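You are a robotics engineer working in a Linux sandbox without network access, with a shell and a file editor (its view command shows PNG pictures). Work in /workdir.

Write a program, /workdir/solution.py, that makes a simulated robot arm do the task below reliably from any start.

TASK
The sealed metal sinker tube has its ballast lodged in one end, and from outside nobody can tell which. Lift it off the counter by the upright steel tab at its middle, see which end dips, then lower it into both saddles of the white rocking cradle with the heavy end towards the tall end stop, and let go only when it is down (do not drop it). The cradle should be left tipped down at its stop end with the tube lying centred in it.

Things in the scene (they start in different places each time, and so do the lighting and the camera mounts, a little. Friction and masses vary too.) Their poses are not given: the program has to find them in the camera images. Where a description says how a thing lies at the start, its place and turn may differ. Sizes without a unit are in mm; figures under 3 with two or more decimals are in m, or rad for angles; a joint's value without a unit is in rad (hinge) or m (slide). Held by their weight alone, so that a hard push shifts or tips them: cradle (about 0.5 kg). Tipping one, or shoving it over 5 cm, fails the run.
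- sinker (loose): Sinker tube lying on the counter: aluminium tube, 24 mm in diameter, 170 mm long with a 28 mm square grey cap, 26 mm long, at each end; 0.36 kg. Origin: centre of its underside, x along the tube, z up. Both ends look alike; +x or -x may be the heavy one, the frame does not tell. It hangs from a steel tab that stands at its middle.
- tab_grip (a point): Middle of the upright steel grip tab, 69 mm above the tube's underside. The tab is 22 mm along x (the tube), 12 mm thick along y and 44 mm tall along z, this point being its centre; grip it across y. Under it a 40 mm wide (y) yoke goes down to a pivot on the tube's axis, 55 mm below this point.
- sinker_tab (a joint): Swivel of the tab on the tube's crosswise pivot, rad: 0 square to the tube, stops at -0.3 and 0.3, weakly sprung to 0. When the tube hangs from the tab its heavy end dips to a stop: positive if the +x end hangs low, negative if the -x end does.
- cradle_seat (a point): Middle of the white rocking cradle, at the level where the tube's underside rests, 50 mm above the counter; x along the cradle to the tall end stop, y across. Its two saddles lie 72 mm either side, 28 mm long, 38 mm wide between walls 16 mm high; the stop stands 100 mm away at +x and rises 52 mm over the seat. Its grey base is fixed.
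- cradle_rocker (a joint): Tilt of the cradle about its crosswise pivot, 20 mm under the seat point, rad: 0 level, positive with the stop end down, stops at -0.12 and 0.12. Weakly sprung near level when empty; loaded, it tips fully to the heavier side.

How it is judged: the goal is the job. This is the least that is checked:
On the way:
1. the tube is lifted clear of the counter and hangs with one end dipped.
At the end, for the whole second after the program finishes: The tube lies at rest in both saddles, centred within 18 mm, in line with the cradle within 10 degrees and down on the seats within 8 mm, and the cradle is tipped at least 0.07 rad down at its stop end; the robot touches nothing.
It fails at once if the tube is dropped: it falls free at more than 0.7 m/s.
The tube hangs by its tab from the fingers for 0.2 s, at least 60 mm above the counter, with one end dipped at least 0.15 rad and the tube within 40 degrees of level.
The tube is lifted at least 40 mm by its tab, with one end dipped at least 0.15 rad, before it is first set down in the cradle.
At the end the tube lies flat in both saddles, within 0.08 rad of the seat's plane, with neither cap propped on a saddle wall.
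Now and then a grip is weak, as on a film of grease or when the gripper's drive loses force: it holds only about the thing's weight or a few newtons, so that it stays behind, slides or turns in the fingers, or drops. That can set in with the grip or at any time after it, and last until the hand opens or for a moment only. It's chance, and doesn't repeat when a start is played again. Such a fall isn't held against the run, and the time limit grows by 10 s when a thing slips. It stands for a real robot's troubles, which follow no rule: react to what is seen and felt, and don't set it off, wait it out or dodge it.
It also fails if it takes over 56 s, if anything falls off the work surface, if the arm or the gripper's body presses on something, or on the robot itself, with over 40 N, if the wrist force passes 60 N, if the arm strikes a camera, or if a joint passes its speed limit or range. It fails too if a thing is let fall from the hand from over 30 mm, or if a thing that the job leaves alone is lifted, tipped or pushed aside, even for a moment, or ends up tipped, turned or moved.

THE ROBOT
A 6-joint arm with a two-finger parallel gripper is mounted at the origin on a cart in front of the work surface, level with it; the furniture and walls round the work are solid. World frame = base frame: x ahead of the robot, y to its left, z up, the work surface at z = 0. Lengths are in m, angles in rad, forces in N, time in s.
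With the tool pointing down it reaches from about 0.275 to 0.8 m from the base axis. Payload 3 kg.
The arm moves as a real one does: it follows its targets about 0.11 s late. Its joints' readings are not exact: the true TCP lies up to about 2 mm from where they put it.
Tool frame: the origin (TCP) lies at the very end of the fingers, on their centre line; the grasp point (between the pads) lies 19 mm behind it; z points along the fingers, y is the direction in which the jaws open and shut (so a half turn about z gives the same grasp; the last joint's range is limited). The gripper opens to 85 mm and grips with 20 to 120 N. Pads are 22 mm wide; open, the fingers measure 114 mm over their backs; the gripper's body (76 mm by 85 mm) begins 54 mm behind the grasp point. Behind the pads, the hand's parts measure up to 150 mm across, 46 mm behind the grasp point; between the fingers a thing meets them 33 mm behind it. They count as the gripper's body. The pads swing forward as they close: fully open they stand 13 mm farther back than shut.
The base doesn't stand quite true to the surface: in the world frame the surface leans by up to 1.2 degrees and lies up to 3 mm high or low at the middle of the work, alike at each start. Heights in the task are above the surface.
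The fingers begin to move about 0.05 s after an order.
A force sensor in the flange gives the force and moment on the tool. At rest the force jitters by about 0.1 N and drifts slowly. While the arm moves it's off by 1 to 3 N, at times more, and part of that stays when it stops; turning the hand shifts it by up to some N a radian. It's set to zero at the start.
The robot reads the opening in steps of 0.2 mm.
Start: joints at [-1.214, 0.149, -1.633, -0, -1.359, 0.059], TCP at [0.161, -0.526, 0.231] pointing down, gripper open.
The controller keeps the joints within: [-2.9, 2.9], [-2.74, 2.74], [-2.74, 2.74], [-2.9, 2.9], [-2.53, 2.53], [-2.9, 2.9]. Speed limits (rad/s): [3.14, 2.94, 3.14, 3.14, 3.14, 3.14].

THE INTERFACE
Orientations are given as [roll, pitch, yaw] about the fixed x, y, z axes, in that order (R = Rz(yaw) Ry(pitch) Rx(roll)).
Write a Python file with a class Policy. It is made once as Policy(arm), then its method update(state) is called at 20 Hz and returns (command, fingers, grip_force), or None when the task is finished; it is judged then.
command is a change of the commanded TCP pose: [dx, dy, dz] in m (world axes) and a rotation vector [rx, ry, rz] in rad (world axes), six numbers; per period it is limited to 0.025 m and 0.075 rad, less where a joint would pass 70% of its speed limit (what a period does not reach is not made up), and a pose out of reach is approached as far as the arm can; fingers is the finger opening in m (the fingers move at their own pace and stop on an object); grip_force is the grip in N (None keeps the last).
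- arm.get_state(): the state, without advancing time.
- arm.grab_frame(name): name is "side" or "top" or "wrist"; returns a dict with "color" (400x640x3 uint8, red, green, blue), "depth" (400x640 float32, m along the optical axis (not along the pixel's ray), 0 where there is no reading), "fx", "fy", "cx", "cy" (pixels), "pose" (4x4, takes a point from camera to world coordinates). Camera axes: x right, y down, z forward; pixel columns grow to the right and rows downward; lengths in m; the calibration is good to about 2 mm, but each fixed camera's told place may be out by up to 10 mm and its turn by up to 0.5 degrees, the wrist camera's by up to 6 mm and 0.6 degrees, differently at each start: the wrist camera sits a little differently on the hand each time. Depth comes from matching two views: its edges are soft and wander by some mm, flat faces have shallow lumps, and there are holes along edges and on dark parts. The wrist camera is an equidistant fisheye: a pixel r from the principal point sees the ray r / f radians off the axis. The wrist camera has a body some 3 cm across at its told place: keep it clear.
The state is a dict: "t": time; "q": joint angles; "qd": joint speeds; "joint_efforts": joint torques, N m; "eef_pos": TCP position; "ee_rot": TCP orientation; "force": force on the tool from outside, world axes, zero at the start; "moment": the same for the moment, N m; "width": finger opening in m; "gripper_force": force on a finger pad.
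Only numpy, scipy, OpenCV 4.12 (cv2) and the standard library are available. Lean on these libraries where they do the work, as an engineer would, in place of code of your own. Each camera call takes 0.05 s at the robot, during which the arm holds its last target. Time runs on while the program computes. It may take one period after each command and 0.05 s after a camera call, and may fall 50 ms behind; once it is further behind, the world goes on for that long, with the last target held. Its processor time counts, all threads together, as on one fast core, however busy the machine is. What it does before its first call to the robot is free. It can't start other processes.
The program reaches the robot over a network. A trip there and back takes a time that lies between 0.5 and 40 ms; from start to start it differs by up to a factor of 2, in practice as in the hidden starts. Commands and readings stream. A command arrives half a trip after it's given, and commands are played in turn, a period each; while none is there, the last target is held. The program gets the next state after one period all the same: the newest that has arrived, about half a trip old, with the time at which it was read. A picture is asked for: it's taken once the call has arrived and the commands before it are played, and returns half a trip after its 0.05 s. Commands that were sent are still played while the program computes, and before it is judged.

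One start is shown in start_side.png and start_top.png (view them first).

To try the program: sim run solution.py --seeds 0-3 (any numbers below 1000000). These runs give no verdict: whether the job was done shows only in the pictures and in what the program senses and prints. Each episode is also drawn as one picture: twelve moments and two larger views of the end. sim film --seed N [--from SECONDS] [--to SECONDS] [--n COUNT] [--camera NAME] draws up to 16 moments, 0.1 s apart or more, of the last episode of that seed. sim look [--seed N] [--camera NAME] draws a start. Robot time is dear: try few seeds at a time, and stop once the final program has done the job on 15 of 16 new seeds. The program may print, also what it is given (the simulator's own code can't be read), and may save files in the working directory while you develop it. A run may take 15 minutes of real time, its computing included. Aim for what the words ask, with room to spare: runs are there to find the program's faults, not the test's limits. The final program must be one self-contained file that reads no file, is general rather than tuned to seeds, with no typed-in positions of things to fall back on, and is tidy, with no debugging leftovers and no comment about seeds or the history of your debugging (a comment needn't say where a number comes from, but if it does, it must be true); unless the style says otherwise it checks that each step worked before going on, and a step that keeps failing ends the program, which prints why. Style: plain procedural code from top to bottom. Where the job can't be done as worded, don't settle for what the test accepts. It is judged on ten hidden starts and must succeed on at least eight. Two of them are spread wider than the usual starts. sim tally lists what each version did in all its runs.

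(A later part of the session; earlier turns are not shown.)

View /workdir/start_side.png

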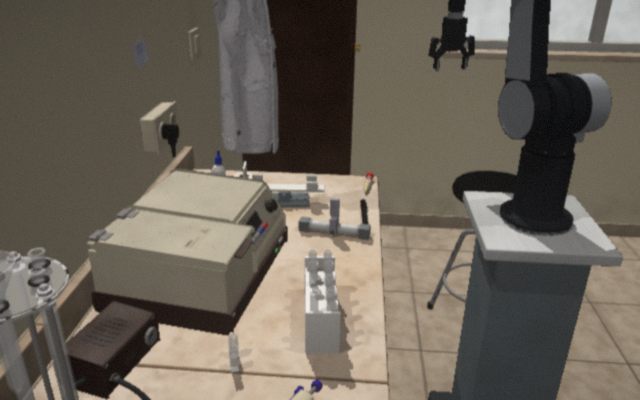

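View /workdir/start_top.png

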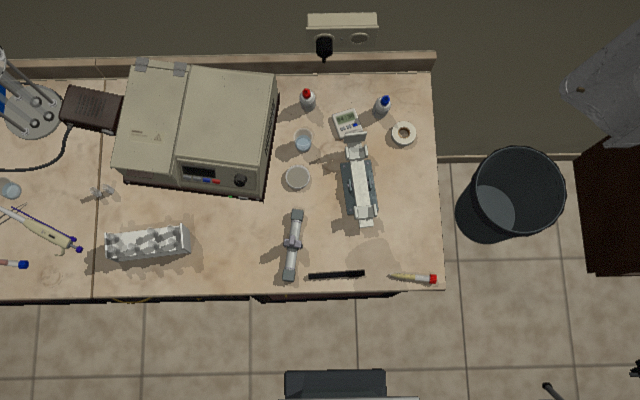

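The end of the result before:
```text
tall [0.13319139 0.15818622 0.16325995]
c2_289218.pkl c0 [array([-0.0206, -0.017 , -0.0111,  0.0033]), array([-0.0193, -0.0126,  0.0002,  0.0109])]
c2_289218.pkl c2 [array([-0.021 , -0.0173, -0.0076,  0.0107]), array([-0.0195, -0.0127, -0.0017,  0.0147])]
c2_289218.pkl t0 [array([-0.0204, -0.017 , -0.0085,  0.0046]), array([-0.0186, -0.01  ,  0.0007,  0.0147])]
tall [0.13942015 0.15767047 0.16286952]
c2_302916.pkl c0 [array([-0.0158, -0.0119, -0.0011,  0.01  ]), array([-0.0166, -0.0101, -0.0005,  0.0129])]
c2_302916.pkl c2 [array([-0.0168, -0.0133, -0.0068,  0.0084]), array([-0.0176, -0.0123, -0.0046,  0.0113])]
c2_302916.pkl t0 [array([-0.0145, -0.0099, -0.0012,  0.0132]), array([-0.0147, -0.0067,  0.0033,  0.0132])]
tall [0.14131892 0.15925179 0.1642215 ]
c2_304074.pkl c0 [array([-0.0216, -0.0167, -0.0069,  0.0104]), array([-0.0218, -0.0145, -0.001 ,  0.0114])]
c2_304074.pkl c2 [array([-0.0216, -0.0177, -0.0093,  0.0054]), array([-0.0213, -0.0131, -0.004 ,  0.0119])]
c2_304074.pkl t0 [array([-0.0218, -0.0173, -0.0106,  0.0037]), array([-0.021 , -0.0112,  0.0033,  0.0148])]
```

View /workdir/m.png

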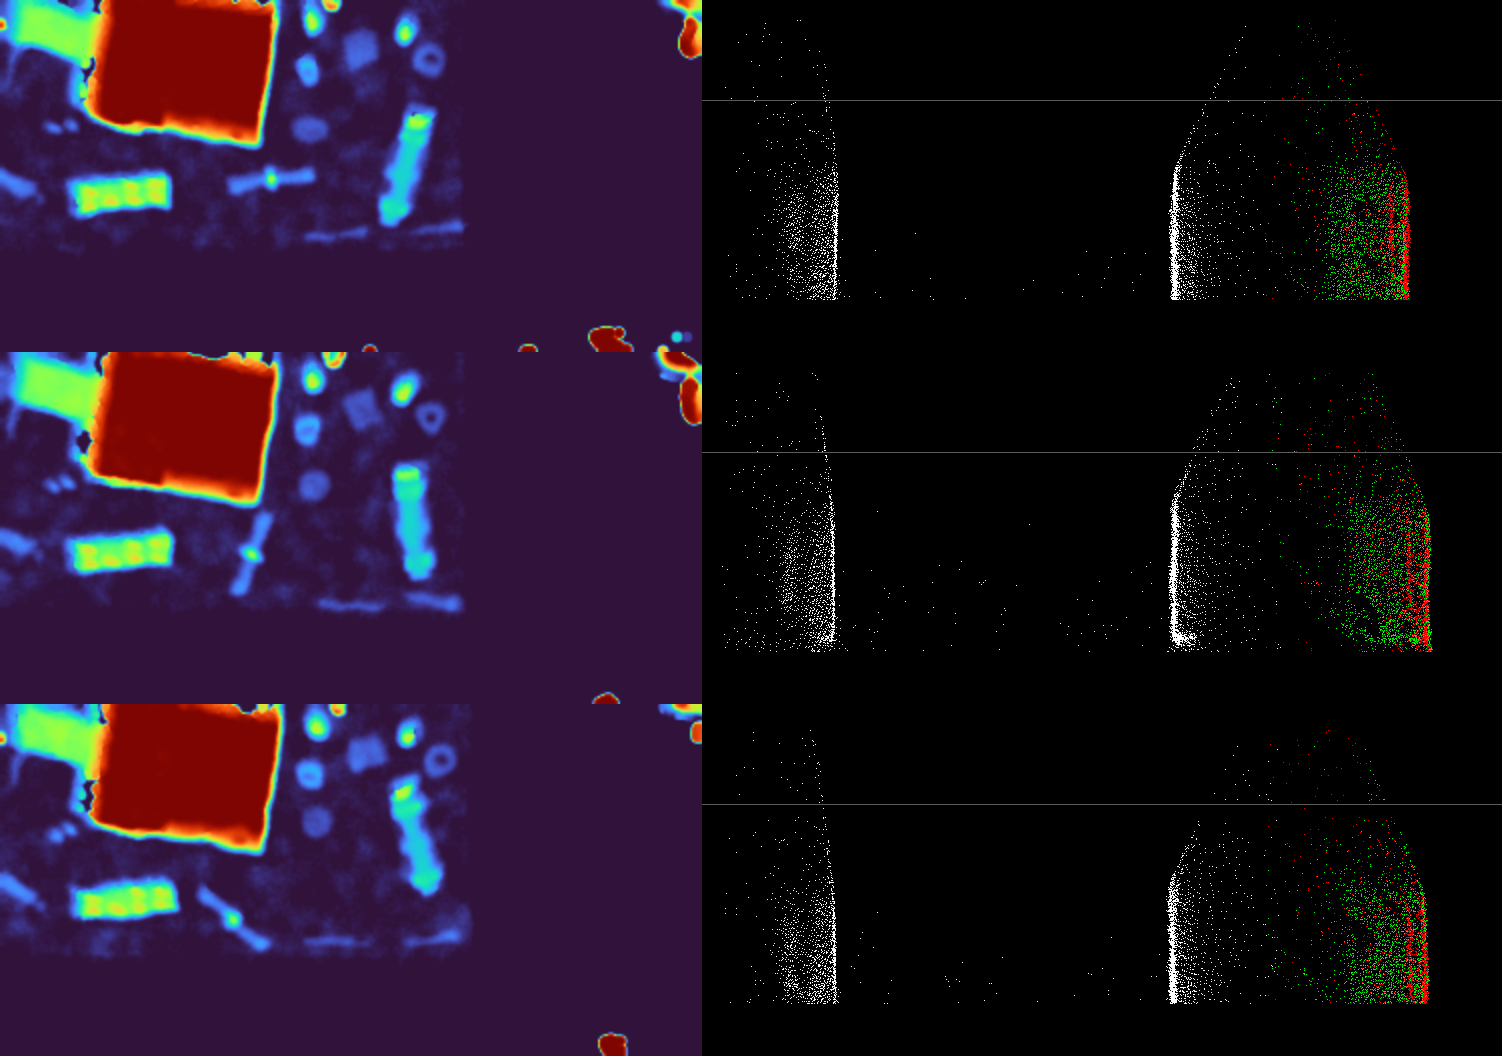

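```bash
cd /workdir; cat > solution.py <<'E'
"""Lift the sinker tube by its tab, see which end dips, and lay it in the cradle heavy end to the stop.

A pose is [x, y, z, yaw, pitch, roll] in the counter's frame (z = 0 on the counter). The tube's and the
cradle's poses are those of their pivots and have a seventh entry, the angle of their hinge. The hand's
pose is that of the TCP; with pitch and roll zero it points down.
Steps that move the arm are generators which yield one command a period; do_job puts them in order.
"""
from types import SimpleNamespace

import cv2
import numpy as np
from scipy import ndimage
from scipy.optimize import least_squares
from scipy.spatial.transform import Rotation

X, Y, Z, YAW, PITCH, ROLL, HINGE = range(7)

# Robot
PERIOD = 0.05
WRIST_LIMIT = 2.84          # usable range of the last joint
SHOULDER_OFFSET = 0.032     # sideways offset of the arm's plane from the base axis
TURN_SPEED = 1.35
WIDE, NARROW, SHUT = 0.085, 0.042, 0.0
GRIP_FORCE = 80.0
LOOK_HEIGHT = 0.19
BUMP_FORCE = 15.0
DOWN_FORCE = 6.0            # rise of the upward force that tells the tube's weight is off the hand

# Tube and cradle; boxes are (centre, half size) about the thing's pivot
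TUBE_HALF, TUBE_RADIUS, CAP_HALF = 0.085, 0.012, 0.014
TAB_THICKNESS, TAB_STOP = 0.012, 0.3
GRIP_RISE = 0.043           # TCP above the tube's pivot
CAP_BOXES = np.array([[0.072, 0, 0, 0.013, 0.014, 0.014], [-0.072, 0, 0, 0.013, 0.014, 0.014]])
TAB_BOXES = np.array([[0, 0, 0.055, 0.011, 0.006, 0.022], [0, 0, 0.014, 0.007, 0.020, 0.019]])
ROCKER_HEIGHT, ROCKER_STOP, SEAT_RISE = 0.030, 0.12, 0.020
ROCKER_BOXES = np.array(
    [[0, 0, 0.006, 0.104, 0.016, 0.006], [0.103, 0, 0.039, 0.003, 0.025, 0.033]]
    + [[x, 0, 0.016, 0.014, 0.024, 0.004] for x in (-0.072, 0.072)]
    + [[x, y, 0.028, 0.014, 0.0025, 0.008] for x in (-0.072, 0.072) for y in (-0.0215, 0.0215)])

# Height map of the arm's reach, and the things' outlines in it as (x, half length, half width, height)
CELL = 0.004
MAP_ORIGIN = np.array([0.2, -0.7])
MAP_SHAPE = (175, 350)
TUBE_OUTLINE = [(0, 0.085, 0.013, 0.027), (0, 0.008, 0.020, 0.047), (0, 0.011, 0.006, 0.091)]
CRADLE_OUTLINE = [(0, 0.065, 0.039, 0.009), (0, 0.104, 0.016, 0.042), (0.072, 0.014, 0.024, 0.055),
                  (-0.072, 0.014, 0.024, 0.055), (0.103, 0.005, 0.025, 0.102)]

# Handling
TRIAL_LIFT = 0.045
CARRY_HEIGHT = 0.075        # least height of the hanging tube's low end
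CLEARANCE = 0.018
MAX_GRIPS = 6


class GiveUp(Exception):
    """A step that keeps failing."""


# ---------------------------------------------------------------- geometry

def wrap(angle):
    return (angle + np.pi) % (2 * np.pi) - np.pi


def rotation(yaw, pitch=0.0, roll=0.0):
    return Rotation.from_euler("ZYX", [yaw, pitch, roll]).as_matrix()


def axes(pose):
    return rotation(*pose[YAW:HINGE])


def into(pose, points):
    """Points in the frame of a pose."""
    return (points - pose[:3]) @ axes(pose)


def at_height(pose, z):
    return np.r_[pose[:Z], z, pose[YAW:]]


def turned_about(tube):
    """The same tube, described with its x axis the other way."""
    return np.r_[tube[:3], tube[YAW] + np.pi, -tube[PITCH:]]


def box_distance(points, boxes):
    gap = np.abs(points[:, None] - boxes[:, :3]) - boxes[:, 3:]
    return (np.linalg.norm(np.maximum(gap, 0), axis=2) + np.minimum(gap.max(axis=2), 0)).min(axis=1)


def tube_distance(tube, points):
    p = into(tube, points)
    barrel = np.maximum(np.hypot(p[:, Y], p[:, Z]) - TUBE_RADIUS, np.abs(p[:, X]) - TUBE_HALF)
    tab = box_distance(p @ rotation(0, -tube[HINGE]), TAB_BOXES)
    return np.minimum(np.minimum(barrel, box_distance(p, CAP_BOXES)), tab)


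def cradle_distance(cradle, points):
    return box_distance(into(cradle, points) @ rotation(0, cradle[HINGE]), ROCKER_BOXES)


def low_end_drop(tube):
    """How far the tube's lowest edge lies under its pivot."""
    return TUBE_HALF * abs(np.sin(tube[PITCH])) + CAP_HALF * np.cos(tube[PITCH])


def seated_pivot(cradle):
    """Where the tube's pivot is when it lies centred in the tipped cradle."""
    return cradle[:3] + rotation(cradle[YAW], ROCKER_STOP) @ [0, 0, SEAT_RISE + CAP_HALF]


def seat_offsets(tube, cradle):
    """Offsets of the two caps from their places in the saddles, in the rocker's frame."""
    half = np.array([[0.072, 0, 0], [-0.072, 0, 0]])
    caps = into(cradle, tube[:3] + half @ axes(tube).T) @ rotation(0, cradle[HINGE])
    return caps[np.argsort(-caps[:, X])] - half - [0, 0, SEAT_RISE + CAP_HALF]


def in_saddles(tube, cradle):
    return bool((np.abs(seat_offsets(tube, cradle)) < [0.015, 0.008, 0.004]).all())


def bearing(place):
    """Angle of the first joint with the hand above a place; the last joint stands at bearing - yaw."""
    return np.arctan2(place[Y], place[X]) + np.arcsin(SHOULDER_OFFSET / np.hypot(place[X], place[Y]))


def hand_yaw(place, direction):
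    """Unwrapped yaw that points the hand's x axis in a direction, or None if the wrist can't turn there."""
    turn = wrap(direction - bearing(place))
    return bearing(place) + turn if abs(turn) <= WRIST_LIMIT else None


# ---------------------------------------------------------------- seeing

def frame_points(frame, camera_pose, fisheye):
    """Points of a depth picture; for the fisheye, less those smeared across edges."""
    depth = frame["depth"]
    rows, cols = np.indices(depth.shape, dtype=np.float32)
    x, y = (cols - frame["cx"]) / frame["fx"], (rows - frame["cy"]) / frame["fy"]
    good = depth > 0
    if fisheye:
        angle = np.clip(np.hypot(x, y), 1e-6, 1.3)
        x, y = x * np.tan(angle) / angle, y * np.tan(angle) / angle
        kernel = np.ones((3, 3), np.uint8)
        spread = cv2.dilate(depth, kernel) - cv2.erode(np.where(good, depth, np.float32(10)), kernel)
        good &= spread < 0.025 * depth
    points = np.c_[x[good], y[good], np.ones(good.sum())] * depth[good][:, None]
    return points @ camera_pose[:3, :3].T + camera_pose[:3, 3]


def wrist_points(rig, frame):
    """The wrist camera's points in the counter's frame, without the gripper's own."""
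    points = frame_points(frame, rig.level @ frame["pose"] @ rig.mount, fisheye=True)
    p = into(rig.pose, points)
    fingers = (np.abs(p[:, X]) < 0.024) & (np.abs(p[:, Y]) < 0.09) & (p[:, Z] > -0.008)
    return points[~fingers & (p[:, Z] < 0.025) & (points[:, Z] > -0.05)]


def look(rig):
    return wrist_points(rig, rig.arm.grab_frame("wrist"))


def fit_counter(points):
    """The counter as z = plane . (x, y, 1)."""
    points = points[np.abs(points[:, Z]) < 0.04][::7]
    if len(points) < 500:
        raise GiveUp("the counter is not in view")
    base = np.c_[points[:, :Z], np.ones(len(points))]
    plane = np.array([0, 0, np.median(points[:, Z])])
    for band in (0.02, 0.012, 0.008, 0.005, 0.004):
        near = np.abs(base @ plane - points[:, Z]) < band
        plane = np.linalg.lstsq(base[near], points[near, Z], rcond=None)[0]
    return plane


def fit(distance, guess, points, free, scales=(0.005, 0.0015)):
    """Fit the free entries of a pose to the points; return it and the points on its surface."""
    pose = np.array(guess, float)

    def residuals(values, near):
        pose[free] = values
        return np.r_[distance(pose, near), 0.01 * (values - guess[free])]

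    points = points[np.linalg.norm(points - pose[:3], axis=1) < 0.15]
    points = points[::len(points) // 6000 + 1]
    for scale in scales:
        near = points[distance(pose, points) < 4 * scale]
        near = near[::len(near) // 1200 + 1]
        pose[free] = least_squares(residuals, pose[free], args=(near,), loss="cauchy", f_scale=scale,
                                   x_scale=np.where(np.array(free) <= Z, 1.0, 15.0), ftol=1e-4, max_nfev=15).x
    return pose, points[np.abs(distance(pose, points)) < 0.002]


def length_seen(pose, points):
    """Length along a thing's x axis that the points cover."""
    _, counts = np.unique(np.floor(into(pose, points)[:, X] / 0.01), return_counts=True)
    return 0.01 * np.count_nonzero(counts >= 12)


def fit_cradle(guess, points, scales=(0.005, 0.0015)):
    cradle, on = fit(cradle_distance, guess, points[points[:, Z] > 0.025], [X, Y, Z, YAW, HINGE], scales)
    stop_seen = np.count_nonzero(into(cradle, on)[:, Z] > 0.05) >= 10
    return cradle if stop_seen and length_seen(cradle, on) > 0.15 else None


def off_cradle(rig, points):
    """Update the cradle's tilt from a view; return the points that are neither cradle nor counter."""
    points = points[points[:, Z] > 0.008]
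    fits = [fit(cradle_distance, np.r_[rig.cradle[:HINGE], tilt], points, [HINGE], (0.002,))
            for tilt in (-ROCKER_STOP, 0.0, ROCKER_STOP)]
    rig.cradle = max(fits, key=lambda found: len(found[1]))[0]
    p = np.abs(into(rig.cradle, points))
    close = (p[:, X] < 0.12) & (p[:, Y] < 0.045)
    keep = ~close
    keep[close] = (cradle_distance(rig.cradle, points[close]) > 0.003) & (points[close, Z] > 0.014)
    return points[keep]


def fit_tube(guesses, points, least_length):
    """The best fit of the tube from several guesses, or None if too little of it is seen."""
    fits = [fit(tube_distance, guess, points, list(range(7))) for guess in guesses]
    tube, on = max(fits, key=lambda found: len(found[1]))
    return tube if length_seen(tube, on) >= least_length else None


# ---------------------------------------------------------------- the height map

def cells(places):
    index = np.floor((places[..., :2] - MAP_ORIGIN) / CELL).astype(int)
    index = np.clip(index, 0, np.array(MAP_SHAPE) - 1)
    return index[..., 0], index[..., 1]


def mean_heights(points):
    """Smoothed height map of the points, and where there are any."""
    count, total = np.zeros((2,) + MAP_SHAPE, np.float32)
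    np.add.at(count, cells(points), 1)
    np.add.at(total, cells(points), np.clip(points[:, Z], 0, 0.25))
    count, total = cv2.GaussianBlur(count, (0, 0), 0.8), cv2.GaussianBlur(total, (0, 0), 0.8)
    return total / (count + 1e-3), count > 0.02


def search_outline(heights, outline, span):
    """The pose, flat on the counter, at which an outline matches the map best, and its mismatch."""
    grid = np.meshgrid(*[np.arange(-32, 33) * CELL] * 2, indexing="ij")
    margin = cv2.getStructuringElement(cv2.MORPH_ELLIPSE, (9, 9))
    matches = []
    for yaw in np.arange(0, span, np.radians(6)):
        along = grid[0] * np.cos(yaw) + grid[1] * np.sin(yaw)
        across = grid[1] * np.cos(yaw) - grid[0] * np.sin(yaw)
        shape = np.max([h * ((np.abs(along - x) <= length) & (np.abs(across) <= width))
                        for x, length, width, h in outline], axis=0).astype(np.float32)
        window = cv2.dilate((shape > 0).astype(np.float32), margin)
        shape = cv2.GaussianBlur(shape, (0, 0), 1.2)
        error = cv2.filter2D(heights ** 2, -1, window) - 2 * cv2.filter2D(heights, -1, window * shape)
        best = np.unravel_index(error.argmin(), error.shape)
        matches.append((1 + error[best] / (window * shape ** 2).sum(), yaw, best))
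    mismatch, yaw, best = min(matches)
    return np.r_[MAP_ORIGIN + (np.array(best) + 0.5) * CELL, 0, yaw, 0, 0, 0], mismatch


def footprint(places, yaws, half_length=TUBE_HALF, half_width=0.02):
    """Map cells under the tube, one row for each of its places and yaws."""
    x, y = np.mgrid[-half_length:half_length:60j, -half_width:half_width:19j].reshape(2, 1, -1)
    cos, sin = np.cos(yaws)[:, None], np.sin(yaws)[:, None]
    return cells(places[:, None, :2] + np.stack([cos * x - sin * y, sin * x + cos * y], axis=-1))


def add_to_map(rig, points, tube):
    """Replace the map's heights by those of a close view, leaving out the tube."""
    points = points[::2]
    close = np.linalg.norm(points - tube[:3], axis=1) < 0.11
    points = np.r_[points[~close], points[close][tube_distance(tube, points[close]) > 0.008]]
    tops = np.full(MAP_SHAPE, -1.0)
    np.maximum.at(tops, cells(points), points[:, Z])
    tall = (rig.heights > 0.05) & (tops > 0.015)
    rig.heights = np.where(tall, np.maximum(tops, rig.heights), np.where(tops > -1, tops, rig.heights))


def tube_guesses(rig, points):
    """Poses of the tube, upright and on either side, at the largest patch that stands above the map."""
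    points = points[points[:, Z] > ndimage.maximum_filter(rig.heights, 3)[cells(points)] + 0.008]
    patch = np.zeros(MAP_SHAPE, bool)
    patch[cells(points)] = True
    labels = ndimage.label(ndimage.binary_dilation(ndimage.binary_opening(patch), iterations=5))[0][cells(points)]
    if not labels.any():
        return []
    points = points[labels == 1 + np.bincount(labels)[1:].argmax()]
    middle = points.mean(axis=0)
    axis = np.linalg.eigh(np.cov(points[:, :Z].T))[1][:, -1]
    along = (points - middle)[:, :Z] @ axis
    centre = middle[:Z] + axis * np.percentile(along, [0.5, 99.5]).mean()
    slope, top = np.polyfit(along, points[:, Z], 1)
    z = top + np.median(points[:, Z] - top - slope * along) - TUBE_RADIUS
    return [np.r_[centre, z, np.arctan2(axis[1], axis[0]), -np.arctan(slope), roll, 0]
            for roll in (0, np.pi / 2, -np.pi / 2)]


# ---------------------------------------------------------------- moving

def step(rig, pose):
    """The command that takes the hand's target to a pose."""
    to_world = np.linalg.inv(rig.level)
    place = to_world[:3, :3] @ pose[:3] + to_world[:3, 3]
    turn = Rotation.from_matrix(to_world[:3, :3] @ axes(pose) @ rotation(0, 0, np.pi))
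    command = np.r_[place - rig.sent_place, (turn * rig.sent_turn.inv()).as_rotvec()]
    rig.pose, rig.sent_place, rig.sent_turn = np.array(pose), place, turn
    return command, rig.fingers, GRIP_FORCE


def wait(rig, seconds):
    for _ in range(round(seconds / PERIOD)):
        yield step(rig, rig.pose)


def settle(rig):
    """Wait for the arm to come to rest, and make up any part of a move that the controller cut short."""
    for _ in range(3):
        yield from wait(rig, 0.25)
        for _ in range(12):
            if np.abs(rig.state["qd"]).max() < 0.015:
                break
            yield from wait(rig, PERIOD)
        turn = Rotation.from_euler("xyz", rig.state["ee_rot"])
        if (np.linalg.norm(rig.state["eef_pos"] - rig.sent_place) < 0.003
                and (turn * rig.sent_turn.inv()).magnitude() < 0.01):
            return
        rig.sent_place, rig.sent_turn = rig.state["eef_pos"].copy(), turn
    raise GiveUp("the arm does not reach its target")


def progress(duration, ramp=0.4):
    """Share of a move done after each period: `duration` at full speed, plus a soft start and stop."""
    speeds = np.convolve(np.ones(int(duration / PERIOD) + 1), np.hanning(round(ramp / PERIOD) + 2)[1:-1])
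    return np.cumsum(speeds) / speeds.sum()


def holding(rig):
    return abs(rig.state["width"] - TAB_THICKNESS) < 0.004


def follow(rig, path, force_limit=BUMP_FORCE):
    """Follow a path; stop and return False if the hand bumps into something or loses what it holds."""
    start_force = rig.state["force"].copy()
    for index, pose in enumerate(path):
        yield step(rig, pose)
        if np.linalg.norm(rig.state["force"] - start_force) > force_limit:
            yield step(rig, path[max(index - 3, 0)])
            return False
        if rig.fingers == SHUT and not holding(rig):
            return False
    return True


def move(rig, goal, speed=0.3):
    change = goal - rig.pose
    duration = max(np.linalg.norm(change[:3]) / speed, np.linalg.norm(change[3:]) / TURN_SPEED)
    return (yield from follow(rig, rig.pose + np.outer(progress(duration), change)))


def hover(rig, place, yaw):
    """Take the open, empty hand to the viewing height above a place."""
    if rig.pose[Z] < LOOK_HEIGHT - 0.01:
        yield from move(rig, at_height(rig.pose, LOOK_HEIGHT), 0.25)
    rig.fingers = WIDE
    if not (yield from move(rig, np.r_[place[:Z], LOOK_HEIGHT, yaw, 0, 0], 0.4)):
        raise GiveUp("the hand bumped into something on its way")
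    yield from settle(rig)


def open_hand(rig):
    rig.fingers = NARROW
    for _ in range(30):
        yield from wait(rig, PERIOD)
        if rig.state["width"] > NARROW - 0.006:
            return
    raise GiveUp("the fingers do not open")


def lower_until_down(rig, z):
    """Lower the hand, slowly near the height z where the tube should be down, until its weight is felt to go."""
    hanging_force = rig.state["force"][Z]
    if rig.pose[Z] > z + 0.03 and not (yield from move(rig, at_height(rig.pose, z + 0.025), 0.12)):
        return
    while rig.pose[Z] > z - 0.004 and holding(rig) and rig.state["force"][Z] < hanging_force + DOWN_FORCE:
        speed = np.interp(rig.pose[Z] - z, [0.003, 0.012], [0.008, 0.03])
        yield step(rig, at_height(rig.pose, rig.pose[Z] - speed * PERIOD))
    yield step(rig, at_height(rig.pose, rig.pose[Z] + 0.001))
    yield from wait(rig, 0.25)


# ---------------------------------------------------------------- the steps of the job

def survey(rig):
    """Rough poses of tube and cradle from the top camera, and its points as heights over the counter."""
    for _ in range(3):
        frame = rig.arm.grab_frame("top")
        points = frame_points(frame, frame["pose"], fisheye=False)
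        inside = (points[:, :Z] > MAP_ORIGIN) & (points[:, :Z] < MAP_ORIGIN + CELL * np.array(MAP_SHAPE))
        points = points[inside.all(axis=1)]
        plane = fit_counter(points)
        points[:, Z] -= points[:, :Z] @ plane[:2] + plane[2]
        points = points[points[:, Z] > -0.03]
        heights, _ = mean_heights(points)
        tube, tube_mismatch = search_outline(heights, TUBE_OUTLINE, np.pi)
        cradle, cradle_mismatch = search_outline(heights, CRADLE_OUTLINE, 2 * np.pi)
        if max(tube_mismatch, cradle_mismatch) < 0.3:
            return at_height(tube, CAP_HALF), at_height(cradle, ROCKER_HEIGHT), points
    raise GiveUp("the top camera does not show both the tube and the cradle")


def measure_cradle(rig, rough):
    """View the cradle from two opposite turns of the hand. The errors of the camera's mount change sign
    between the views, which gives the counter's lean, the mount's correction and the cradle's pose."""
    middle = bearing(rough) + np.clip(wrap(2 * (rough[YAW] - bearing(rough))) / 2, -1.1, 1.1)
    frames, views, planes = [], [], []
    for yaw in (middle - np.pi / 2, middle + np.pi / 2):
        yield from hover(rig, rough, yaw)
        frames.append(rig.arm.grab_frame("wrist"))
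        points = wrist_points(rig, frames[-1])
        views.append(points[np.linalg.norm(points[:, :Z] - rough[:Z], axis=1) < 0.2])
        planes.append(fit_counter(views[-1]))
    normals = [np.r_[-plane[:2], 1] / np.hypot(np.hypot(*plane[:2]), 1) for plane in planes]
    normal = np.mean(normals, axis=0)
    origin = np.r_[rough[:Z], np.mean(planes, axis=0) @ np.r_[rough[:Z], 1]]
    rig.level[:3, :3] = Rotation.from_rotvec(np.cross(normal, [0, 0, 1])).as_matrix()
    rig.level[:3, 3] = np.r_[rough[:Z], 0] - rig.level[:3, :3] @ origin
    rig.pose[:3] = rig.level[:3, :3] @ rig.sent_place + rig.level[:3, 3]
    rig.mount[:3, :3] = Rotation.from_rotvec(frames[1]["pose"][:3, :3].T @ np.cross(normals[1], normal)).as_matrix()

    found = []
    for frame, points in zip(frames, views):
        correction = rig.level @ frame["pose"] @ rig.mount @ np.linalg.inv(frame["pose"])
        found.append(fit_cradle(rough, points @ correction[:3, :3].T + correction[:3, 3], (0.01, 0.004, 0.0015)))
    if found[0] is None or found[1] is None or np.linalg.norm(found[0][:3] - found[1][:3]) > 0.025:
        return None
    cradle = np.mean(found, axis=0)
    shift = np.r_[(cradle - found[1])[:Z], ROCKER_HEIGHT - cradle[Z]]
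    rig.mount[:3, 3] = (rig.level @ frames[1]["pose"])[:3, :3].T @ shift
    return at_height(cradle, ROCKER_HEIGHT)


def nearest_grip_yaw(tube):
    """Of the two yaws that grip the tab, the one nearer the middle of the wrist's range."""
    return bearing(tube) + wrap(2 * (tube[YAW] - bearing(tube))) / 2


def find_tube(rig, guess, yaw):
    """Look for the tube where it should be, else wherever something new lies; return it and the view."""
    for _ in range(3):
        yield from hover(rig, guess, yaw)
        view = look(rig)
        points = off_cradle(rig, view)
        tube = fit_tube([guess], points, 0.15)
        if tube is None or np.count_nonzero(np.abs(tube_distance(tube, points[points[:, Z] > tube[Z] + 0.05])) < 0.002) < 20:
            guesses = tube_guesses(rig, points)
            tube = fit_tube(guesses, points, 0.14) if guesses else None
            guess = guesses[0] if guesses else guess
        if tube is not None:
            return tube, view
        yaw = nearest_grip_yaw(guess)
    raise GiveUp("the tube is not to be found")


def grip_tab(rig, tube, yaw):
    """Close the fingers on the tab, with the hand's x axis the way of `yaw`; return whether they hold it."""
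    if np.cos(tube[YAW] - yaw) < 0:
        tube = turned_about(tube)
    tab = np.r_[tube[:3], yaw + wrap(tube[YAW] - yaw), tube[PITCH] - tube[HINGE], tube[ROLL]]
    if np.abs(tab[PITCH:]).max() < 0.06:
        tab[PITCH:] = 0
    grip, above = (np.r_[tab[:3] + axes(tab)[:, Z] * rise, tab[YAW:]] for rise in (GRIP_RISE, GRIP_RISE + 0.05))
    rig.fingers = NARROW
    if abs(above[YAW] - rig.pose[YAW]) > 0.3 or np.linalg.norm((above - rig.pose)[:Z]) > 0.03:
        yield from move(rig, at_height(above, rig.pose[Z]))
    if not ((yield from move(rig, above, 0.2)) and (yield from move(rig, grip, 0.08))):
        return False
    yield from wait(rig, 0.15)
    rig.fingers = SHUT
    for _ in range(30):
        yield from wait(rig, PERIOD)
        if holding(rig) and rig.state["gripper_force"] > GRIP_FORCE / 2:
            break
    yield from wait(rig, 0.2)
    return holding(rig)


def see_held_tube(rig, pitches):
    """The tube in the hand, with its x axis the hand's way, or None if it is gone."""
    yield from settle(rig)
    if not holding(rig):
        return None
    points = off_cradle(rig, look(rig))
    guesses = []
    for pitch in pitches:
        hinge = np.clip(pitch, -TAB_STOP, TAB_STOP)
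        for slide in (0.0, 0.018):
            pivot = rig.pose[:3] - rotation(rig.pose[YAW], pitch - hinge)[:, Z] * (GRIP_RISE + slide)
            guesses.append(np.r_[pivot, rig.pose[YAW], pitch, 0, hinge])
    return fit_tube(guesses, points, 0.06)


def hangs_well(rig, tube):
    """Whether the tube hangs dipped, and has neither slid nor turned in the fingers."""
    slid = rig.pose[Z] - tube[Z] - GRIP_RISE
    return slid < 0.008 and abs(abs(tube[PITCH]) - TAB_STOP) < 0.1


def plan_carry(rig, tube, place, yaw):
    """A path that takes the hanging tube above a place as low as the things in its way allow."""
    start = rig.pose
    shift = progress(np.linalg.norm(place[:Z] - start[:Z]) / 0.16, 0.6)
    turn = progress(abs(yaw - start[YAW]) / 1.2, 0.6)
    heights = ndimage.maximum_filter(rig.heights, 5)
    across = np.array([start[Y] - place[Y], place[X] - start[X]])
    plans = []
    for delay in (0, len(shift) // 3, 2 * len(shift) // 3):
        for bow in (0, -0.15, 0.15, -0.3, 0.3):
            ticks = np.arange(max(len(shift), delay + len(turn)))
            done = shift[np.minimum(ticks, len(shift) - 1)]
            places = start[:Z] + np.outer(done, place[:Z] - start[:Z]) + np.outer(4 * bow * done * (1 - done), across)
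            yaws = start[YAW] + (yaw - start[YAW]) * np.interp(ticks - delay, np.arange(len(turn)), turn, left=0)
            under = footprint(places, yaws)
            low_end = np.maximum(heights[under].max(axis=1) + CLEARANCE, CARRY_HEIGHT)
            low_end = ndimage.uniform_filter1d(ndimage.maximum_filter1d(low_end, 17), 17, mode="nearest")
            cost = low_end.max() + low_end.mean() + 0.0005 * len(ticks) + 0.05 * abs(bow) + (~rig.counter[under]).mean()
            hand_z = low_end + low_end_drop(tube) + start[Z] - tube[Z]
            plans.append((cost, np.c_[places, hand_z, yaws, np.zeros((len(ticks), 2))]))
    return min(plans, key=lambda plan: plan[0])[1]


def carry(rig, tube, place, yaw):
    path = plan_carry(rig, tube, place, yaw)
    return (yield from move(rig, path[0], 0.12)) and (yield from follow(rig, path))


def free_spot(rig):
    """The nearest place and yaw where the tube can lie on bare counter and be gripped either way round."""
    shifts = np.mgrid[-0.2:0.2:21j, -0.2:0.2:21j, -0.8:0.8:9j].reshape(3, -1).T
    shifts = shifts[np.argsort(np.hypot(shifts[:, 0], shifts[:, 1]) + 0.08 * np.abs(shifts[:, 2]))]
    blocked = ndimage.binary_dilation(ndimage.median_filter(rig.heights, 3) > 0.007, iterations=1) | ~rig.counter
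    tall = ndimage.maximum_filter(rig.heights, 33) > 0.11
    for index, (dx, dy, turn) in enumerate(shifts):
        place, yaw = rig.pose[:Z] + [dx, dy], rig.pose[YAW] + turn
        if (np.pi - WRIST_LIMIT + 0.04 < abs(yaw - bearing(place)) < WRIST_LIMIT - 0.04
                and (index == 0 or not tall[cells(place)])
                and not blocked[footprint(place[None], np.array([yaw]), TUBE_HALF + 0.003, 0.017)].any()):
            return place, yaw
    raise GiveUp("there is no free place to put the tube down")


def put_on_counter(rig, tube):
    """Lay the tube on the counter so that it can be gripped afresh; return where it should now be."""
    place, yaw = free_spot(rig)
    rise = rig.pose[Z] - tube[Z]
    way = np.linspace(rig.pose[[X, Y, YAW]], np.r_[place, yaw], 20)
    if rig.heights[footprint(way[:, :2], way[:, 2])].max() < max(tube[Z] - low_end_drop(tube) - 0.005, 0.008):
        yield from move(rig, np.r_[place, rig.pose[Z], yaw, 0, 0], 0.1)
    else:
        yield from carry(rig, tube, place, yaw)
    yield from settle(rig)
    yield from lower_until_down(rig, CAP_HALF + rise)
    return np.r_[rig.pose[:Z], CAP_HALF, rig.pose[YAW], 0, 0, 0]


def put_in_cradle(rig, tube, yaw):
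    """Carry the tube over and lower it until it rests in the cradle; return where it should now be."""
    seat = seated_pivot(rig.cradle)
    dip = np.sign(tube[PITCH])
    if (yield from carry(rig, tube, seat, yaw)):
        tube = yield from see_held_tube(rig, dip * np.array([TAB_STOP, 2 * TAB_STOP]))
        if tube is not None:
            ahead, _, below = into(rig.pose, tube[:3])
            hand = seat - rotation(yaw) @ [ahead, 0, below]
            yield from move(rig, np.r_[hand[:Z], rig.pose[Z], yaw, 0, 0], 0.1)
            yield from lower_until_down(rig, hand[Z])
            return np.r_[seat, yaw, dip * ROCKER_STOP, 0, 0]
    return np.r_[rig.pose[:Z], CAP_HALF, rig.pose[YAW], 0, 0, 0]


def do_job(rig):
    rig.sent_place = rig.state["eef_pos"].copy()
    rig.sent_turn = Rotation.from_euler("xyz", rig.state["ee_rot"])
    rig.pose = np.r_[rig.sent_place, rig.state["ee_rot"][2], 0, 0]

    guess, rough_cradle, top_points = survey(rig)
    rig.cradle = yield from measure_cradle(rig, rough_cradle)
    if rig.cradle is None:
        raise GiveUp("the wrist camera does not find the cradle")
    top_error = (rig.cradle - rough_cradle)[:Z]
    guess[:Z] += top_error
    top_points[:, :Z] += top_error
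    rig.heights, seen = mean_heights(top_points)
    rig.counter = ndimage.binary_closing(seen, iterations=8)
    rig.heights[footprint(guess[None], guess[None, YAW], 0.1, 0.032)] = 0

    yaw = nearest_grip_yaw(guess)
    for attempt in range(MAX_GRIPS):
        tube, view = yield from find_tube(rig, guess, yaw)
        if in_saddles(tube, rig.cradle) and rig.cradle[HINGE] > 0.09:
            print("The tube lies in the cradle with its heavy end at the stop.")
            return
        if attempt == 0:
            add_to_map(rig, view, tube)
        guess = tube
        if abs(tube[ROLL]) > 0.6:
            raise GiveUp("the tube lies on its side")
        if not (yield from grip_tab(rig, tube, yaw)):
            yield from open_hand(rig)
            continue
        yield from move(rig, np.r_[rig.pose[:Z], rig.pose[Z] + TRIAL_LIFT, rig.pose[YAW], 0, 0], 0.08)
        tube = yield from see_held_tube(rig, [-TAB_STOP, TAB_STOP])
        if tube is not None:
            place_yaw = hand_yaw(rig.cradle, rig.cradle[YAW] + (0 if tube[PITCH] > 0 else np.pi))
            if not hangs_well(rig, tube):
                guess = yield from put_on_counter(rig, tube)
                yaw = rig.pose[YAW]
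            elif place_yaw is None:
                guess = yield from put_on_counter(rig, tube)
                yaw = hand_yaw(guess, guess[YAW] + np.pi)
            else:
                guess = yield from put_in_cradle(rig, tube, place_yaw)
                yaw = rig.pose[YAW]
        yield from open_hand(rig)
    raise GiveUp("the tube is not in the cradle after %d grips" % MAX_GRIPS)


class Policy:
    def __init__(self, arm):
        self.rig = SimpleNamespace(arm=arm, fingers=WIDE, level=np.eye(4), mount=np.eye(4))
        self.job = do_job(self.rig)

    def update(self, state):
        self.rig.state = state
        try:
            return next(self.job, None)
        except GiveUp as reason:
            print("Giving up:", reason)
            return None
E
cat > off.py <<'E'
import pickle,glob,time,numpy as np
import solution as S
from types import SimpleNamespace as NS
np.set_printoptions(precision=4,suppress=True,linewidth=200)
for fn in sorted(glob.glob('c2_*.pkl')):
    d=pickle.load(open(fn,'rb'))
    seq=iter(['c0','c2','t0','t1','t2','t3'])
    rig=NS(fingers=.085,level=np.eye(4),mount=np.eye(4))
    cur={}
    rig.arm=NS(grab_frame=lambda n: d['top'] if n=='top' else cur['f'])
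    def hover(rig,p,y):
        f=cur['f']=d[next(seq)]; rig.sent_place=f['st']['eef_pos']; rig.pose=np.r_[rig.level[:3,:3]@rig.sent_place+rig.level[:3,3],f['st']['ee_rot'][2],0,0]
        return; yield
    S.hover=hover
    def run(g):
        t0=time.process_time()
        try:
            while 1: next(g)
        except StopIteration as e: print('   cpu',round(time.process_time()-t0,2)); return e.value
    g,rc,tp=S.survey(rig); rig.cradle=run(S.measure_cradle(rig,rc)); print(rc,rig.cradle,rig.mount[:3,3],rig.level[2])
    e=(rig.cradle-rc)[:2]; g[:2]+=e; tp[:,:2]+=e; rig.heights,_=S.mean_heights(tp); rig.heights[S.footprint(g[None],g[None,3],.1,.032)]=0; print('guess',g)
    for k in range(4):
        t,v=run(S.find_tube(rig,g,0)); print(t,rig.cradle[6])
        if k==0:S.add_to_map(rig,v,t)
    print(S.tube_guesses(rig,S.off_cradle(rig,v))[0])
    P=S.frame_points(cur['f'],rig.level@cur['f']['pose']@rig.mount,True); p=S.into(rig.pose,P); p=p[(abs(p[:,0])<.02)&(abs(abs(p[:,1])-.045)<.012)&(abs(p[:,2])<.04)]
    print('tips',[np.percentile(p[s*p[:,1]>0,2],[.2,1,3]) for s in (1,-1)])
E
OMP_NUM_THREADS=1 OPENBLAS_NUM_THREADS=1 python3 off.py
```

```text
   cpu 0.43
[ 0.562 -0.102  0.03   5.969  0.     0.     0.   ] [ 0.5488 -0.1043  0.03    6.0046  0.      0.     -0.0169] [-0.0003 -0.0045 -0.001 ] [-0.0128 -0.0101  0.9999  0.0088]
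guess [0.5328 0.1597 0.014  1.6755 0.     0.     0.    ]
   cpu 0.16
[ 0.5348  0.1572  0.0133  1.6762  0.0009 -0.0099  0.0067] -0.021849943893887173
   cpu 0.2
[ 0.5345  0.1568  0.0131  1.6745  0.0009 -0.0046 -0.0154] -0.0037312479977702298
   cpu 0.18
[0.5345 0.1571 0.0131 1.6774 0.0012 0.0068 0.0037] -0.01747869938032765
   cpu 0.14
[ 0.5346  0.1567  0.0129  1.6807  0.0027 -0.0165  0.0026] -0.03826551805305979
[0.5338 0.158  0.0135 1.6686 0.0361 0.     0.    ]
tips [array([0.0112, 0.0125, 0.0204]), array([0.017 , 0.0182, 0.0192])]
   cpu 0.34
[ 0.558  -0.122   0.03    0.1047  0.      0.      0.    ] [ 0.5599 -0.1219  0.03    0.1352  0.      0.     -0.0177] [ 0.0016 -0.0001  0.0006] [-0.0126 -0.0101  0.9999  0.0151]
guess [0.4999 0.2021 0.014  2.8274 0.     0.     0.    ]
   cpu 0.17
[ 0.5074  0.1985  0.0129  2.7788 -0.0006 -0.0043 -0.0461] -0.12
   cpu 0.17
[ 0.5039  0.1955  0.013   2.7838 -0.0034 -0.002  -0.0096] -0.12
   cpu 0.22
[ 0.5062  0.1943  0.0129  2.7915 -0.0029 -0.0112 -0.006 ] -0.01463558390579016
   cpu 0.19
[ 0.5067  0.1943  0.013   2.7837 -0.0017 -0.0124 -0.0086] -0.0034366907114145623
[ 0.5076  0.196   0.0135  2.7762 -0.0234  0.      0.    ]
tips [array([0.0125, 0.0156, 0.0177]), array([0.0132, 0.0138, 0.0147])]
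   cpu 0.38
[ 0.63   -0.13    0.03    0.3142  0.      0.      0.    ] [ 0.6207 -0.1175  0.03    0.2801  0.      0.     -0.0165] [-0.001   0.0001  0.0004] [-0.0133 -0.0111  0.9999  0.0064]
guess [0.4647 0.2505 0.014  0.8378 0.     0.     0.    ]
   cpu 0.16
[ 0.4697  0.2414  0.0126  0.8263  0.0057  0.0104 -0.0351] -0.12
   cpu 0.16
[ 0.4703  0.2412  0.0126  0.8259  0.0028 -0.0022 -0.0043] -0.12
   cpu 0.21
[ 0.4698  0.2414  0.0126  0.8334  0.0046 -0.0056  0.0107] -0.0034568148119866224
   cpu 0.15
[ 0.4699  0.2412  0.0124  0.8269  0.0056 -0.0298  0.0087] 0.021584365315893375
[0.4714 0.2414 0.0134 0.813  0.0434 0.     0.    ]
tips [array([0.0187, 0.0234, 0.0245]), array([0.0107, 0.0198, 0.0207])]
```

```bash
cd /workdir; cat >> off.py <<'E'
E
cat > off2.py <<'E'
import re,cv2
src=open('off.py').read().replace("    g,rc,tp=S.survey","    g,rc,tp=S.survey").replace("for fn in sorted(glob.glob('c2_*.pkl')):","for fn in sorted(glob.glob('c2_*.pkl'))[1:2]:")
import solution as S, numpy as np
rows=[];of=S.fit
def fit(dist,guess,points,free,scales=(.005,.0015)):
    p,on=of(dist,guess,points,free,scales)
    if len(free)>1:
        p2,_=of(dist,p,points,free,(.0015,.001,.001)); print('refit',(p2-p)*1000)
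        q=S.into(p,points); q=q[(abs(q[:,0])<.12)&(abs(q[:,1])<.05)&(q[:,2]<.09)&(q[:,2]>-.01)]
        im=np.zeros((300,1500,3),'u1')
        col=cv2.applyColorMap((np.clip(q[:,2]/.08,0,1)*255).astype('u1'),cv2.COLORMAP_TURBO)[:,0]
        for (x,y,z),c in zip(q,col):
            im[int(150-y*3000),int(375+x*3000)]=c; im[int(269-z*3000),int(1125+x*3000)]=c
        for b in (S.ROCKER_BOXES if len(free)==5 else np.r_[S.CAP_BOXES,S.TAB_BOXES]):
            cv2.rectangle(im,(int(375+(b[0]-b[3])*3000),int(150-(b[1]-b[4])*3000)),(int(375+(b[0]+b[3])*3000),int(150-(b[1]+b[4])*3000)),(255,255,255))
            cv2.rectangle(im,(int(1125+(b[0]-b[3])*3000),int(269-(b[2]-b[5])*3000)),(int(1125+(b[0]+b[3])*3000),int(269-(b[2]+b[5])*3000)),(90,90,90))
        rows.append(im)
    return p,on
S.fit=fit
exec(src)
cv2.imwrite('m.png',np.vstack(rows[:4]))
E
python3 off2.py
```

View /workdir/m.png

```text
refit [-0.0657 -0.0851  0.0131  0.7468  0.      0.     -0.0761]
refit [ 0.2717  0.1734 -0.0056 -2.3541  0.      0.      1.3951]
   cpu 1.09
[ 0.558  -0.122   0.03    0.1047  0.      0.      0.    ] [ 0.5599 -0.1219  0.03    0.1352  0.      0.     -0.0177] [ 0.0016 -0.0001  0.0006] [-0.0126 -0.0101  0.9999  0.0151]
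guess [0.4999 0.2021 0.014  2.8274 0.     0.     0.    ]
refit [-0.0234  0.1332  0.0301 -0.1514 -1.371   0.5527 54.5412]
   cpu 0.62
[ 0.5074  0.1985  0.0129  2.7788 -0.0006 -0.0043 -0.0461] -0.12
refit [ 0.0534  0.1191  0.0374  3.32   -0.4994  5.1784 -3.6522]
   cpu 0.58
[ 0.5039  0.1955  0.013   2.7838 -0.0034 -0.002  -0.0096] -0.12
refit [-0.0039 -0.0043 -0.0021  0.3059 -0.0283 -0.7149 -0.4543]
   cpu 0.61
[ 0.5062  0.1943  0.0129  2.7915 -0.0029 -0.0112 -0.006 ] -0.01463558390579016
refit [  0.3928  -0.1733  -0.0386  -3.1973  -0.4223   2.4379 -12.3017]
   cpu 0.64
[ 0.5067  0.1943  0.013   2.7837 -0.0017 -0.0124 -0.0086] -0.0034366907114145623
[ 0.5076  0.196   0.0135  2.7762 -0.0234  0.      0.    ]
tips [array([0.0125, 0.0156, 0.0177]), array([0.0132, 0.0138, 0.0147])]
```

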